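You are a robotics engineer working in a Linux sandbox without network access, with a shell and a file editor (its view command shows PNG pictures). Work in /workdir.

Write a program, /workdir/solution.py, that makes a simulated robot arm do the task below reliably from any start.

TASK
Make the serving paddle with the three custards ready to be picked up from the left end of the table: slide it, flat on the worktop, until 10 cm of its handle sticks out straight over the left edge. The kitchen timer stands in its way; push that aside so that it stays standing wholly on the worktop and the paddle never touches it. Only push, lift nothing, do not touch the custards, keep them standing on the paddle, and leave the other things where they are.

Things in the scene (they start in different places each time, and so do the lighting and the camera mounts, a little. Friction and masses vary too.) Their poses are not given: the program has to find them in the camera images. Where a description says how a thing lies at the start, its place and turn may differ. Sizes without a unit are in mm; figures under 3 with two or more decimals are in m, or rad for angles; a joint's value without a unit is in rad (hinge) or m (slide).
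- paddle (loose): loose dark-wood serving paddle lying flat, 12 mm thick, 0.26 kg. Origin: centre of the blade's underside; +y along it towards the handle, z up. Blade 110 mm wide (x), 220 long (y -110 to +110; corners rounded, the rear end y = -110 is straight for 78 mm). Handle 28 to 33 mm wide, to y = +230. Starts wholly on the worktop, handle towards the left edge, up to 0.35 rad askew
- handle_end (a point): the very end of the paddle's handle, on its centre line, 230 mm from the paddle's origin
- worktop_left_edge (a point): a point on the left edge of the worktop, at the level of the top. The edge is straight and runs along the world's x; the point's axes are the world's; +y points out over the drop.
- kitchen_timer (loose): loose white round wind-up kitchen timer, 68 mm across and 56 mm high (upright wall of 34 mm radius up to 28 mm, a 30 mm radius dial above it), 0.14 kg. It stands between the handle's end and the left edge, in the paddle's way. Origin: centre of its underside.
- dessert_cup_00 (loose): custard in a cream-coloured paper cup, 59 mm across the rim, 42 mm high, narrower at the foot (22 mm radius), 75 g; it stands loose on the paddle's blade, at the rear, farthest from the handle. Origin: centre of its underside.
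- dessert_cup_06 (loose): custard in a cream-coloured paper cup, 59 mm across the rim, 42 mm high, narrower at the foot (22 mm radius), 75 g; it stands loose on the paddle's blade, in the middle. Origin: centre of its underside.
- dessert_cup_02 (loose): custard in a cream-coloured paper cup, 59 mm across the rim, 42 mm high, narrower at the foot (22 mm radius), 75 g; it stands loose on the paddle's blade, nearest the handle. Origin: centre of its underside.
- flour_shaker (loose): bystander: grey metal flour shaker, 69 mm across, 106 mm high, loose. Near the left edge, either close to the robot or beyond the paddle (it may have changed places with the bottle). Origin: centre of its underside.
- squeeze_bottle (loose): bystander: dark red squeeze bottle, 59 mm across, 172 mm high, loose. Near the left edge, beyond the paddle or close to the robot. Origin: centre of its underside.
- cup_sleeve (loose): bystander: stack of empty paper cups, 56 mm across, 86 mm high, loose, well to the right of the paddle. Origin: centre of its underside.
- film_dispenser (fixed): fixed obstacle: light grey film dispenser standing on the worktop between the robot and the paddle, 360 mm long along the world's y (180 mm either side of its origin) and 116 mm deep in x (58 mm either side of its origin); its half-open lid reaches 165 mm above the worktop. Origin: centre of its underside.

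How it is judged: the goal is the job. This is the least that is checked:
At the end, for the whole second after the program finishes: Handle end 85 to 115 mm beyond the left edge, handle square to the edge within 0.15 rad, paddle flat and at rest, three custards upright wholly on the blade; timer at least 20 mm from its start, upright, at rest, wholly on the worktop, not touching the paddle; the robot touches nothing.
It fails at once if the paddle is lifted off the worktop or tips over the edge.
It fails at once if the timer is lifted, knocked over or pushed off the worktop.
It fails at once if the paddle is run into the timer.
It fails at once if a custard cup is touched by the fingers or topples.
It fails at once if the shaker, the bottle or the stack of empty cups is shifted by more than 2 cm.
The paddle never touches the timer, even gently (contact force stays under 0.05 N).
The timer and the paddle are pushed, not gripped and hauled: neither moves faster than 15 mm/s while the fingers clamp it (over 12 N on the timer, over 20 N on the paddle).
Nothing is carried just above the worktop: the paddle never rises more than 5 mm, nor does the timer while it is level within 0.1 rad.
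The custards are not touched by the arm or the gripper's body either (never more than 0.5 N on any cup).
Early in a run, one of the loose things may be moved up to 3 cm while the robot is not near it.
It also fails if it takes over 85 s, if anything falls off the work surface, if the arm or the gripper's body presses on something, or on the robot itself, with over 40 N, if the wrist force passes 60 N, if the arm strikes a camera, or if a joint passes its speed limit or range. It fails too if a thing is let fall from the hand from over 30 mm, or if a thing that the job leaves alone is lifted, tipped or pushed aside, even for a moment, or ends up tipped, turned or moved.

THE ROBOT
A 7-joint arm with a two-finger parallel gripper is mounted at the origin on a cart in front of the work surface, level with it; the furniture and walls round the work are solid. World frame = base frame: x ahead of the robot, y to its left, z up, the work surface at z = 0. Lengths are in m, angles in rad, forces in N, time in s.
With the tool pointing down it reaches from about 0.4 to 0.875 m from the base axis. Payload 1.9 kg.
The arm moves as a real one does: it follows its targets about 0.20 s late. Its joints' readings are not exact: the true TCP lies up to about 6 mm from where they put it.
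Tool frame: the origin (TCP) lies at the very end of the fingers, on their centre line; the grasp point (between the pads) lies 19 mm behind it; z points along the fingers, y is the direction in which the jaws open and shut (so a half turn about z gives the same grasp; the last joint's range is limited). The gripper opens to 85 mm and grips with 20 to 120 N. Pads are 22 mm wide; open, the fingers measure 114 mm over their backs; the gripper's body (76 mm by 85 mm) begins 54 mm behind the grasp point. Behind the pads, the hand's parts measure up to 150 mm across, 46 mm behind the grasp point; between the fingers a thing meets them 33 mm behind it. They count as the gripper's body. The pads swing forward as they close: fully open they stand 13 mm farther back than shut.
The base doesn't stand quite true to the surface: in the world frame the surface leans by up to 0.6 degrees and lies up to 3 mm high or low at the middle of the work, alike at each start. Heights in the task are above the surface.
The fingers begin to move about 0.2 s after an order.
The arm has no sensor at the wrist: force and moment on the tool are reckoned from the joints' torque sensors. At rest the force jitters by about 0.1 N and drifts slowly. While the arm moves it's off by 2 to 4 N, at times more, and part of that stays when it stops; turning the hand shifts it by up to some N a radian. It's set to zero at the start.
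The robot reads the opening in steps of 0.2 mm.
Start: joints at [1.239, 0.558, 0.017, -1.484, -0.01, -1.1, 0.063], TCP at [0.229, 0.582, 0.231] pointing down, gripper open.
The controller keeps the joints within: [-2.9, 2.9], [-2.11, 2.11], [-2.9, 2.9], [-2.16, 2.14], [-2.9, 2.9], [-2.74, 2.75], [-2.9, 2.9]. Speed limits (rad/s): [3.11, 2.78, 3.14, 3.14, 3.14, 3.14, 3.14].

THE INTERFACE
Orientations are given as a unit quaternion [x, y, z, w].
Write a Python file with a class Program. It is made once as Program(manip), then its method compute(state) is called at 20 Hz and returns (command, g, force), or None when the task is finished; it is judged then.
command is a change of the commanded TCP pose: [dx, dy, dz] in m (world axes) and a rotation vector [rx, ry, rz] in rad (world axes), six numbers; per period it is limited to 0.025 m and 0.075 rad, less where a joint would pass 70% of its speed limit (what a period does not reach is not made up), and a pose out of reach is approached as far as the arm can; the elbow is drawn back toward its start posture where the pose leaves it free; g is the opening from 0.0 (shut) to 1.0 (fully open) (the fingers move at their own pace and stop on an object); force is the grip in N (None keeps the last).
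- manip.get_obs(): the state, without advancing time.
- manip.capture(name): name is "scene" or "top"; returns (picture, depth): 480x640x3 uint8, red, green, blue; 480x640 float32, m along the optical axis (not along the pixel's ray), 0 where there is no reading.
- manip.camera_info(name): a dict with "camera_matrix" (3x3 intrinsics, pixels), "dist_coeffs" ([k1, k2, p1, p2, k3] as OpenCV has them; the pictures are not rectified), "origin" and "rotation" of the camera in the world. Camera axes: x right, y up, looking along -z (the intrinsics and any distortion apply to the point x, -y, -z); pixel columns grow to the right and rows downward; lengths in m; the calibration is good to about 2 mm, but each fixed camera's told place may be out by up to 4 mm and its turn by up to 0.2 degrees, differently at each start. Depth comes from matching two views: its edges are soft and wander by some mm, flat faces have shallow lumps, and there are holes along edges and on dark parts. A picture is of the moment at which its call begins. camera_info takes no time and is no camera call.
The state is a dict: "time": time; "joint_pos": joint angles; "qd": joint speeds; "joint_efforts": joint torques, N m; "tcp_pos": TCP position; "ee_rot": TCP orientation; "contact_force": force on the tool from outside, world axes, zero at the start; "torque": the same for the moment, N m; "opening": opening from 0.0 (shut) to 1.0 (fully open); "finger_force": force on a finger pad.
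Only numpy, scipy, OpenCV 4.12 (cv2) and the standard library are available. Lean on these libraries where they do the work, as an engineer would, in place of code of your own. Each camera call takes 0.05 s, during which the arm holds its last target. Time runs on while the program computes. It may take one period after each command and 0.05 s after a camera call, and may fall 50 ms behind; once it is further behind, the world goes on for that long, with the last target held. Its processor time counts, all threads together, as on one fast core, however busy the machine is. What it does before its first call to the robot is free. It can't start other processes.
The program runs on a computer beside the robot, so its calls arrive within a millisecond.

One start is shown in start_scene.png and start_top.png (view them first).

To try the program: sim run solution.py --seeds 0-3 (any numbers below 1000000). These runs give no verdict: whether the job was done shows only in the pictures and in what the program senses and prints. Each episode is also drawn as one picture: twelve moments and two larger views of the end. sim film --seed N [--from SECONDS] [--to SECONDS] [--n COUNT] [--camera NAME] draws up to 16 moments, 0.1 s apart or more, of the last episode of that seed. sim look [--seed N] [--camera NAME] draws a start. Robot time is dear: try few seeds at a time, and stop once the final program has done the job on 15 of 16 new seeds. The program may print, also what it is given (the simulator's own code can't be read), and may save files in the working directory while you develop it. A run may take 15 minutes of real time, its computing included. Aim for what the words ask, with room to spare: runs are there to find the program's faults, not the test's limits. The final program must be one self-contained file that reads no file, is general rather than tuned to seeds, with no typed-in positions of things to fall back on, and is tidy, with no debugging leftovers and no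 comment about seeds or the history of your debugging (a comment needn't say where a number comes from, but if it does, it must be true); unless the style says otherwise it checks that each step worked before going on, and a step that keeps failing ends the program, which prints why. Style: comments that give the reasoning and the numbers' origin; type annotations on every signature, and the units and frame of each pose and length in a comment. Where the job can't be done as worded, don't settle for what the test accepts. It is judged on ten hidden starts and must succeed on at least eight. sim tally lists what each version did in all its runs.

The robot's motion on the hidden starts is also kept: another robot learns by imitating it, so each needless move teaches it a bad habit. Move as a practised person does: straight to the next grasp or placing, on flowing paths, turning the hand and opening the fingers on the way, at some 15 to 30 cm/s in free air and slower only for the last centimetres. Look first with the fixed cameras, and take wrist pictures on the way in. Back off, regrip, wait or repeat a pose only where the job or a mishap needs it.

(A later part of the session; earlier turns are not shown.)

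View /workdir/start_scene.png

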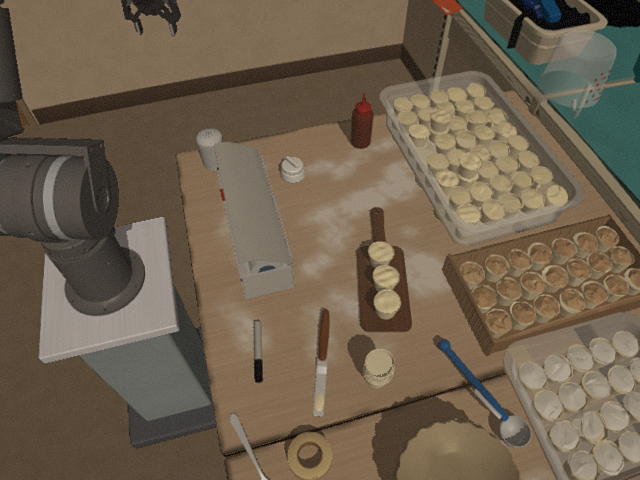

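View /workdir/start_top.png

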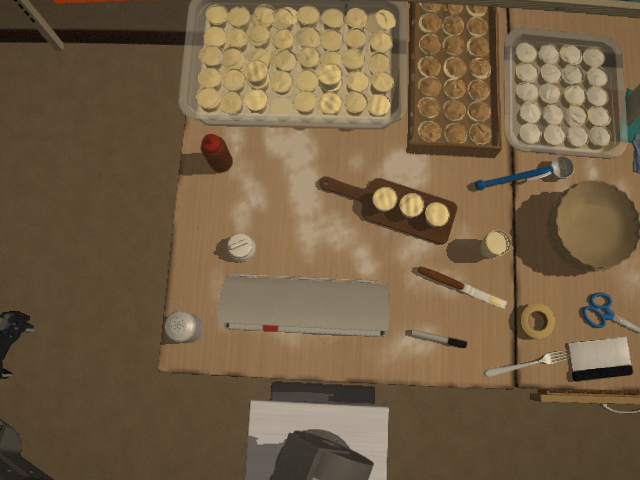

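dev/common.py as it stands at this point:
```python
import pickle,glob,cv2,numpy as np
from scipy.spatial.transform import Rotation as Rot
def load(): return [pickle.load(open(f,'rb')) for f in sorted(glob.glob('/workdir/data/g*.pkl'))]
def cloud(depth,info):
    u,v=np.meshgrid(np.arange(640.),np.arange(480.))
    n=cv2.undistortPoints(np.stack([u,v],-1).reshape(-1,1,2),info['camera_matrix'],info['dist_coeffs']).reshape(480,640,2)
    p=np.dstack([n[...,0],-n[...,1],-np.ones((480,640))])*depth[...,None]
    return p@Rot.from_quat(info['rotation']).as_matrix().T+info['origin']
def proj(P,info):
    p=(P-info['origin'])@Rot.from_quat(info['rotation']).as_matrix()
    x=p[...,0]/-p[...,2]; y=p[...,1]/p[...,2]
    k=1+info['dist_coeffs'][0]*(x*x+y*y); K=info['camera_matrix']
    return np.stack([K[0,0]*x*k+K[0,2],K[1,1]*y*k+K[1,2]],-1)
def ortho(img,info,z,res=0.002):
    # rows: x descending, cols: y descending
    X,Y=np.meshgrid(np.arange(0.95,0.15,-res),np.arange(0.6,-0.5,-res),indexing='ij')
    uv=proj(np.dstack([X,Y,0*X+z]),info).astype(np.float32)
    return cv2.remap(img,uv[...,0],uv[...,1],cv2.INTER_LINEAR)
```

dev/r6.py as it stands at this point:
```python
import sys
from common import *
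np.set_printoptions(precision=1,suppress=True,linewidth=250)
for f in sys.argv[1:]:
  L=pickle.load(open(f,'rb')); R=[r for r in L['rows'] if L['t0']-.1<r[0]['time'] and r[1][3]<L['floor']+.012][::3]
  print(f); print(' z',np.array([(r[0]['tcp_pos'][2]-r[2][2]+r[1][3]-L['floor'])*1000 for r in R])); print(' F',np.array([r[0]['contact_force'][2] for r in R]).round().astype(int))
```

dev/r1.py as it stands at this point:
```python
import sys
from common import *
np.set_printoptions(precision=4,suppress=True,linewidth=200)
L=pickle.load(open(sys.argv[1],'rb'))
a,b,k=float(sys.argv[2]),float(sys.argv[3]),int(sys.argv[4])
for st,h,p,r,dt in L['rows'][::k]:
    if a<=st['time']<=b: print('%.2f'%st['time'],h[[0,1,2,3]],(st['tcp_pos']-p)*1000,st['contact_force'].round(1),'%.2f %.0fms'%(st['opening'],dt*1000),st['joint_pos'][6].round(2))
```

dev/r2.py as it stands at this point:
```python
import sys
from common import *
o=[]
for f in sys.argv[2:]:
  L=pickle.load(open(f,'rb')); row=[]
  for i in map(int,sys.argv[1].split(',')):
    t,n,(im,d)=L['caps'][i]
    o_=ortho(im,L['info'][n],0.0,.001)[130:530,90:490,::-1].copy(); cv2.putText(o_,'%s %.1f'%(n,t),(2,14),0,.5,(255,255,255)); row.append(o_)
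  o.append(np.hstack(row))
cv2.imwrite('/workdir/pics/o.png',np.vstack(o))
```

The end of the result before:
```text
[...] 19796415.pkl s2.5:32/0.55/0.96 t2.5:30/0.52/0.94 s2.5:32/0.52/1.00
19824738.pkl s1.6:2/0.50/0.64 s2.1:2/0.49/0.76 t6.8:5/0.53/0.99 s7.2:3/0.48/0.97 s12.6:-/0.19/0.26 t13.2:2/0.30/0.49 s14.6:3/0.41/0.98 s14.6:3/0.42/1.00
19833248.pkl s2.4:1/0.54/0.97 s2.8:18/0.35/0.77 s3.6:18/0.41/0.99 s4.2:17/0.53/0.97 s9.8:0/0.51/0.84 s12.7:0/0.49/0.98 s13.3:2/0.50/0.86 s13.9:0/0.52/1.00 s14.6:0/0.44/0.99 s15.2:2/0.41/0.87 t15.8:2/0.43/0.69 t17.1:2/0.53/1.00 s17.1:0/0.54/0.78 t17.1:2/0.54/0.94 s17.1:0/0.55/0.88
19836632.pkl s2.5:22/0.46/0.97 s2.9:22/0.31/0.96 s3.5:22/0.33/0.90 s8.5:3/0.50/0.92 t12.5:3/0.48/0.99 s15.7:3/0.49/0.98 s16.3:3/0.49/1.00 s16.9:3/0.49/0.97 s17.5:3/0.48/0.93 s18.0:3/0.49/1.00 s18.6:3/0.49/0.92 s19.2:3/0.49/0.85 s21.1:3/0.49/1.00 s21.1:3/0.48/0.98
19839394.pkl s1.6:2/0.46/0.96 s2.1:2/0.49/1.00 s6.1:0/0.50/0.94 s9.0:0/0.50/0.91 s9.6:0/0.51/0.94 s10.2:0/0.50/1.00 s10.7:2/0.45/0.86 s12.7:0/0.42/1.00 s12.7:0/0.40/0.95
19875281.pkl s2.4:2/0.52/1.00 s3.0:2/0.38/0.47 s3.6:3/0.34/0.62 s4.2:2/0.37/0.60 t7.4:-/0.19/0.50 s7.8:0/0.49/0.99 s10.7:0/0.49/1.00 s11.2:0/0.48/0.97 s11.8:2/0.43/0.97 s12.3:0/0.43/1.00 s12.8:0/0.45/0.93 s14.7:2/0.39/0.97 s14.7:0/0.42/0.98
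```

```bash
cd /workdir; sh dev/mk.sh 0; sim run dev/logged.py --seeds 1,3,24,12,29 | cut -c1-220
```

```text
seed 1: ran (16.57 s, 0.38 s of it while the program computed)
  peaks (forces smoothed over 0.04 s; joint_speed as a share of its limit): {'wrist_N': 19.9, 'joint_speed': 0.34}
  printed:
    0.06 plan_timer [ 0.5924 -0.0831  0.3127] [0.5411 0.337 ] -> [0.6501 0.2705] turn [3.8397 4.4897]
    1.65 refresh ('scene', 'pt', '', '', '', 0)
    4.80 refresh ('scene', 'pt', {'timer'}, '', array([0.6501, 0.2765]), 0)
    6.88 refresh ('top', 'pt', '', '', '', 0)
    7.28 refresh ('scene', 'pt', '', '', '', 5)
    9.88 touch -6.1 [ 0.6339 -0.2115  0.3127 -0.0031  0.      0.05  ]
    tip height in push 3.8..4.1
    Handle 99 mm over the edge and +0.003 rad off square; timer moved 125 mm, 70 mm inside the edge, 46 mm from the paddle.
    T(-2,-0,0.000) T(-8,-2,0.000) (1,-0,0.014) (1,0,0.016) (1,1,0.014) (1,1,0.014) (1,2,0.014) (-0,4,0.005)
    [array([0.5148, 0.2497, 0.0033]), array([0.5151, 0.2507, 0.0075])]
    /workdir/data/r_20058058.pkl
seed 3: ran (23.12 s, 0.67 s of it while the program computed)
  peaks (forces smoothed over 0.04 s; joint_speed as a share of its limit): {'wrist_N': 19.26, 'joint_speed': 0.36}
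  printed:
    0.06 plan_timer [ 0.6101 -0.2317  0.0582] [0.5425 0.2119] -> [0.4732 0.2519] turn [1.0472 1.0472]
    2.45 refresh ('scene', 'pt', {'timer'}, '', array([0.562 , 0.2044]), 25)
    2.45 plan_timer [ 0.6101 -0.2317  0.0582] [0.562  0.2044] -> [0.4754 0.2544] turn [1.0472 1.0472]
    2.91 refresh ('scene', 'pt', '', '', '', 8)
    5.81 refresh ('scene', 'p', '', '', '', 36)
    8.08 refresh ('top', 'p', '', '', '', 9)
    8.53 refresh ('scene', 'pt', '', '', '', 5)
    11.28 touch -4.4 [ 0.6592 -0.3631  0.3382 -0.0014  0.      0.    ]
    12.78 refresh ('top', 't', '', '', '', 0)
    12.78 refresh ('scene', 'pt', {'paddle'}, array([ 0.5874, -0.1708,  0.078 ]), '', 2)
    15.57 touch -6.5 [ 0.5979 -0.3054  0.078  -0.0035  0.      0.05  ]
    tip height in push 3.6..5.6
    Handle 100 mm over the edge and +0.005 rad off square; timer moved 79 mm, 88 mm inside the edge, 40 mm from the paddle.
    T(0,0,0.000) T(6,-4,0.000) (-1,-5,0.001) (-2,-4,0.016) (-2,-4,0.015) (-2,-3,0.015) (-2,-2,0.013) (-2,-1,0.011) (-3,-0,0.013) (-4,0,0.009)
    [array([0.6045, 0.2464, 0.0047]), array([0.6052, 0.246 , 0.0103])]
    /workdir/data/r_20071802.pkl
seed 24: ran (16.97 s, 0.42 s of it while the program computed)
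  peaks (forces smoothed over 0.04 s; joint_speed as a share of its limit): {'wrist_N': 14.03, 'joint_speed': 0.23}
  printed:
    0.07 plan_timer [ 0.6418 -0.1382  0.0042] [0.4885 0.1734] -> [0.4885 0.0434] turn [3.1416 3.1416]
    1.95 refresh ('scene', 'pt', {'timer'}, '', array([0.478 , 0.1434]), 2)
    1.95 plan_timer [ 0.6418 -0.1382  0.0042] [0.478  0.1434] -> [0.478  0.0734] turn [3.1416 3.1416]
    2.42 refresh ('scene', 'pt', '', '', '', 15)
    4.92 refresh ('scene', 'pt', {'timer'}, '', array([0.481 , 0.0824]), 2)
    6.72 refresh ('top', 'p', '', '', '', 0)
    7.17 refresh ('scene', 'pt', '', '', '', 6)
    9.72 touch -5.8 [ 0.6423 -0.2732  0.0042 -0.0028  0.      0.05  ]
    tip height in push 3.8..4.3
    Handle 100 mm over the edge and +0.017 rad off square; timer moved 61 mm, 265 mm inside the edge, 60 mm from the paddle.
    T(-3,-4,0.000) (1,-1,0.018) (1,-1,0.015) (1,-1,0.016) (1,-0,0.016) (1,-0,0.017) (1,2,0.023) (0,4,0.016)
    [array([0.5991, 0.2513, 0.0169]), array([0.5981, 0.2508, 0.0121])]
    /workdir/data/r_20068629.pkl
seed 12: ran (17.7 s, 0.4 s of it while the program computed)
  peaks (forces smoothed over 0.04 s; joint_speed as a share of its limit): {'wrist_N': 18.82, 'joint_speed': 0.43}
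  printed:
    0.05 plan_timer [ 0.6186 -0.0681 -0.2271] [0.6568 0.2764] -> [0.4932 0.1464] turn [2.7925 1.6925]
    2.29 refresh ('scene', 'pt', '', '', '', 0)
    2.89 plan_timer [ 0.6186 -0.0681 -0.2271] [0.6418 0.2854] -> [0.4979 0.1588] turn [2.7925 1.7925]
    6.54 refresh ('scene', 'pt', {'timer'}, '', array([0.5069, 0.1648]), 0)
    8.10 refresh ('top', 'p', '', '', '', 0)
    8.55 refresh ('scene', 'pt', '', '', '', 0)
    11.00 touch -5.9 [ 0.5882 -0.1996 -0.2271 -0.0029  0.      0.05  ]
    tip height in push 2.5..7.1
    Handle 101 mm over the edge and +0.005 rad off square; timer moved 181 mm, 180 mm inside the edge, 42 mm from the paddle.
    T(-2,-6,0.000) T(-1,-6,0.000) T(0,-6,0.000) T(2,-6,0.000) (-0,-0,0.007) (-1,-1,0.012) (-1,-4,0.016) (-0,-4,0.015) (-0,-3,0.016) (-2,1,0.008)
    [array([0.6377, 0.2493, 0.005 ]), array([0.6381, 0.2476, 0.0136])]
    /workdir/data/r_20064299.pkl
seed 29: ran (15.46 s, 0.26 s of it while the program computed)
  peaks (forces smoothed over 0.04 s; joint_speed as a share of its limit): {'wrist_N': 19.63, 'joint_speed': 0.23}
  printed:
    0.05 plan_timer [ 0.5889 -0.0491 -0.1622] [0.5009 0.1658] -> [0.4888 0.2344] turn [0.   0.35]
    2.40 refresh ('scene', 'pt', '', '', '', 0)
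    4.95 refresh ('scene', 'p', '', '', '', 0)
    6.31 refresh ('top', 'pt', {'timer'}, '', array([0.4933, 0.2389]), 0)
    6.71 refresh ('scene', 'pt', '', '', '', 0)
    9.11 touch -5.4 [ 0.5671 -0.1824 -0.1622 -0.0024  0.      0.05  ]
    tip height in push 3.4..5.2
    Handle 100 mm over the edge and +0.013 rad off square; timer moved 73 mm, 104 mm inside the edge, 41 mm from the paddle.
    T(0,0,0.000) (-0,-2,0.013) (-0,-1,0.012) (-0,-0,0.012) (-1,-1,0.012) (-0,1,0.013) (-2,-0,0.014)
    [array([0.6234, 0.2475, 0.0127]), array([0.6252, 0.2486, 0.0103])]
    /workdir/data/r_20102822.pkl
seed 1 drawn, picture: /workdir/pics/film_48_1.png
seed 3 drawn, picture: /workdir/pics/film_48_3.png
seed 12 drawn, picture: /workdir/pics/film_48_12.png
seed 24 drawn, picture: /workdir/pics/film_48_24.png
seed 29 drawn, picture: /workdir/pics/film_48_29.png
5 run
```

```bash
cd /workdir; cat > dev/ba.py <<'E'
import sys
from common import *
o=[]
for f in sys.argv[1:]:
  L=pickle.load(open(f,'rb')); row=[]
  for n,box in(('top',np.s_[100:400,100:560]),('scene',np.s_[70:400,150:480])):
    c=[c[2][0] for c in L['caps'] if c[1]==n]
    a,b=(cv2.cvtColor(x,cv2.COLOR_RGB2GRAY).astype(float) for x in(c[0],c[-1]))
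    im=np.clip(np.dstack([b,b,a])*120/np.median(a[box]),0,255).astype(np.uint8)[box]
    row.append(cv2.resize(im,(im.shape[1]*330//im.shape[0],330)))
  o.append(np.hstack(row)); cv2.putText(o[-1],f[-12:-4],(2,14),0,.5,(0,255,255))
o+=[0*o[0]]
cv2.imwrite('/workdir/pics/o.png',np.vstack([np.hstack(o[i:i+2]) for i in range(0,len(o)-1,2)]))
E
python3 dev/ba.py data/r_20058058.pkl data/r_20071802.pkl data/r_20068629.pkl data/r_20064299.pkl data/r_20102822.pkl data/r_19458172.pkl data/r_19839394.pkl data/r_19441443.pkl; python3 dev/r6.py data/r_20071802.pkl;  python3 dev/r1.py data/r_20071802.pkl 9.5 13.5 3
```

View /workdir/pics/o.png

```text
data/r_20071802.pkl
 z [0.2 1.5 2.7 3.3 3.7 3.5 3.7 3.8 3.9 4.  3.9 3.9 4.  3.9 3.8 3.8 3.8 3.9 3.8 3.9 3.8 3.9 3.8 3.8 5.4 5.  4.1 4.1 4.4 4.1 3.8 3.8 3.8 3.9]
 F [-1 -1 -1  0 -1  0 -2 -2 -2 -1  1  0  0  0 -1  0  1  1 -1 -1 -1 -1  0  0 -2  0  0 -2 -1  0 -1 -1  0 -1]
9.63 [ 0.6592 -0.3631  0.3382  0.0027] [ 2.1724 -0.5324  5.8117] [-0.4 -0.2 -0.7] 0.00 0ms -2.36
9.78 [ 0.6592 -0.3631  0.3382  0.0013] [ 1.2128 -0.1843  4.355 ] [-0.4 -0.4 -0.3] 0.00 1ms -2.36
9.93 [ 0.6592 -0.3631  0.3382 -0.    ] [0.78   0.0004 3.88  ] [-0.8 -0.6  0.5] 0.00 0ms -2.35
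10.08 [ 0.6592 -0.3631  0.3382 -0.0014] [0.46   0.1502 3.4404] [-0.7  0.1 -0.2] 0.00 0ms -2.35
10.23 [ 0.6592 -0.3631  0.3382 -0.0027] [0.3144 0.2299 3.2349] [-0.7 -0.8 -0.1] 0.00 1ms -2.35
10.38 [ 0.6592 -0.3631  0.3382 -0.0041] [0.2486 0.2668 3.1609] [-1.1 -0.8 -0.8] 0.00 0ms -2.35
10.53 [ 0.6592 -0.3631  0.3382 -0.0054] [0.2254 0.2782 3.1335] [-1.6 -0.1 -0.3] 0.00 0ms -2.34
10.68 [ 0.6592 -0.3631  0.3382 -0.0068] [0.2082 0.2931 3.1098] [-1.3 -0.3 -1.1] 0.00 0ms -2.34
10.83 [ 0.6592 -0.3631  0.3382  0.0006] [ 0.2483  0.2566 -5.0418] [-5.4  3.1 11.9] 0.00 0ms -2.34
10.98 [ 0.6592 -0.3631  0.3382  0.0006] [ 0.2652  0.26   -5.0715] [-6.6  4.2 17.1] 0.00 1ms -2.34
11.13 [ 0.6592 -0.3631  0.3382  0.0006] [ 0.1885  0.3054 -4.9207] [ 0.  -1.   1.4] 0.00 0ms -2.34
11.28 [ 0.659  -0.3623  0.3382 -0.0014] [-0.1557 -0.0593 -1.9109] [-1.3 -0.7 -2.6] 0.00 1ms -2.34
11.43 [ 0.657  -0.3568  0.3382 -0.0014] [ 1.9826 -5.5085  0.5206] [-1.3 -0.5 -3. ] 0.00 0ms -2.33
11.58 [ 0.6551 -0.3512  0.3382 -0.0014] [ 0.5604 -9.1723  0.2918] [-1.  -0.7 -2.3] 0.00 0ms -2.33
11.73 [ 0.6531 -0.3455  0.3382 -0.0014] [  0.8179 -11.9279   0.6318] [-1.3 -1.9 -2.5] 0.00 0ms -2.32
11.88 [ 0.6497 -0.336   0.3382 -0.0014] [  3.978  -13.8552   0.8691] [-0.8 -1.5 -2.3] 0.00 0ms -2.32
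12.03 [ 0.6448 -0.3219  0.3382 -0.0014] [  8.138  -18.8158   0.6107] [-0.6 -2.8 -0.2] -0.00 0ms -2.31
12.18 [ 0.6398 -0.3077  0.3382 -0.0014] [  8.6491 -21.6039   0.7832] [ 0.5 -2.4 -1. ] 0.00 0ms -2.3
12.33 [ 0.6348 -0.2936  0.3382 -0.0014] [  8.5425 -21.9857   0.9748] [ 0.4 -3.1 -2.1] 0.00 0ms -2.29
12.48 [ 0.6316 -0.2845  0.3382 -0.0014] [  6.8213 -17.0957   1.0301] [-0.4 -2.2 -2.4] 0.00 0ms -2.28
12.63 [ 0.6314 -0.2839  0.3382 -0.0014] [ 2.7942 -5.6308  1.2836] [ 0.1 -1.9 -3.2] 0.00 0ms -2.27
12.78 [ 0.6316 -0.2844  0.3382 -0.0008] [ 0.8664 -0.2561  0.6313] [-1.2 -2.6 -1.3] 0.00 245ms -2.27
13.12 [ 0.6342 -0.2931  0.3356  0.0096] [-2.6857  9.053  -9.9193] [-1.  -2.2 -1.8] 0.00 0ms -2.26
13.27 [ 0.6221 -0.2974  0.249   0.0207] [  6.8095  13.6773 -18.7381] [-1.9 -0.6 -3.7] 0.00 0ms -2.26
13.42 [ 0.6082 -0.302   0.1505  0.0257] [ 20.3812  13.08   -12.2263] [-0.6  0.2 -3. ] 0.05 0ms -2.24
```

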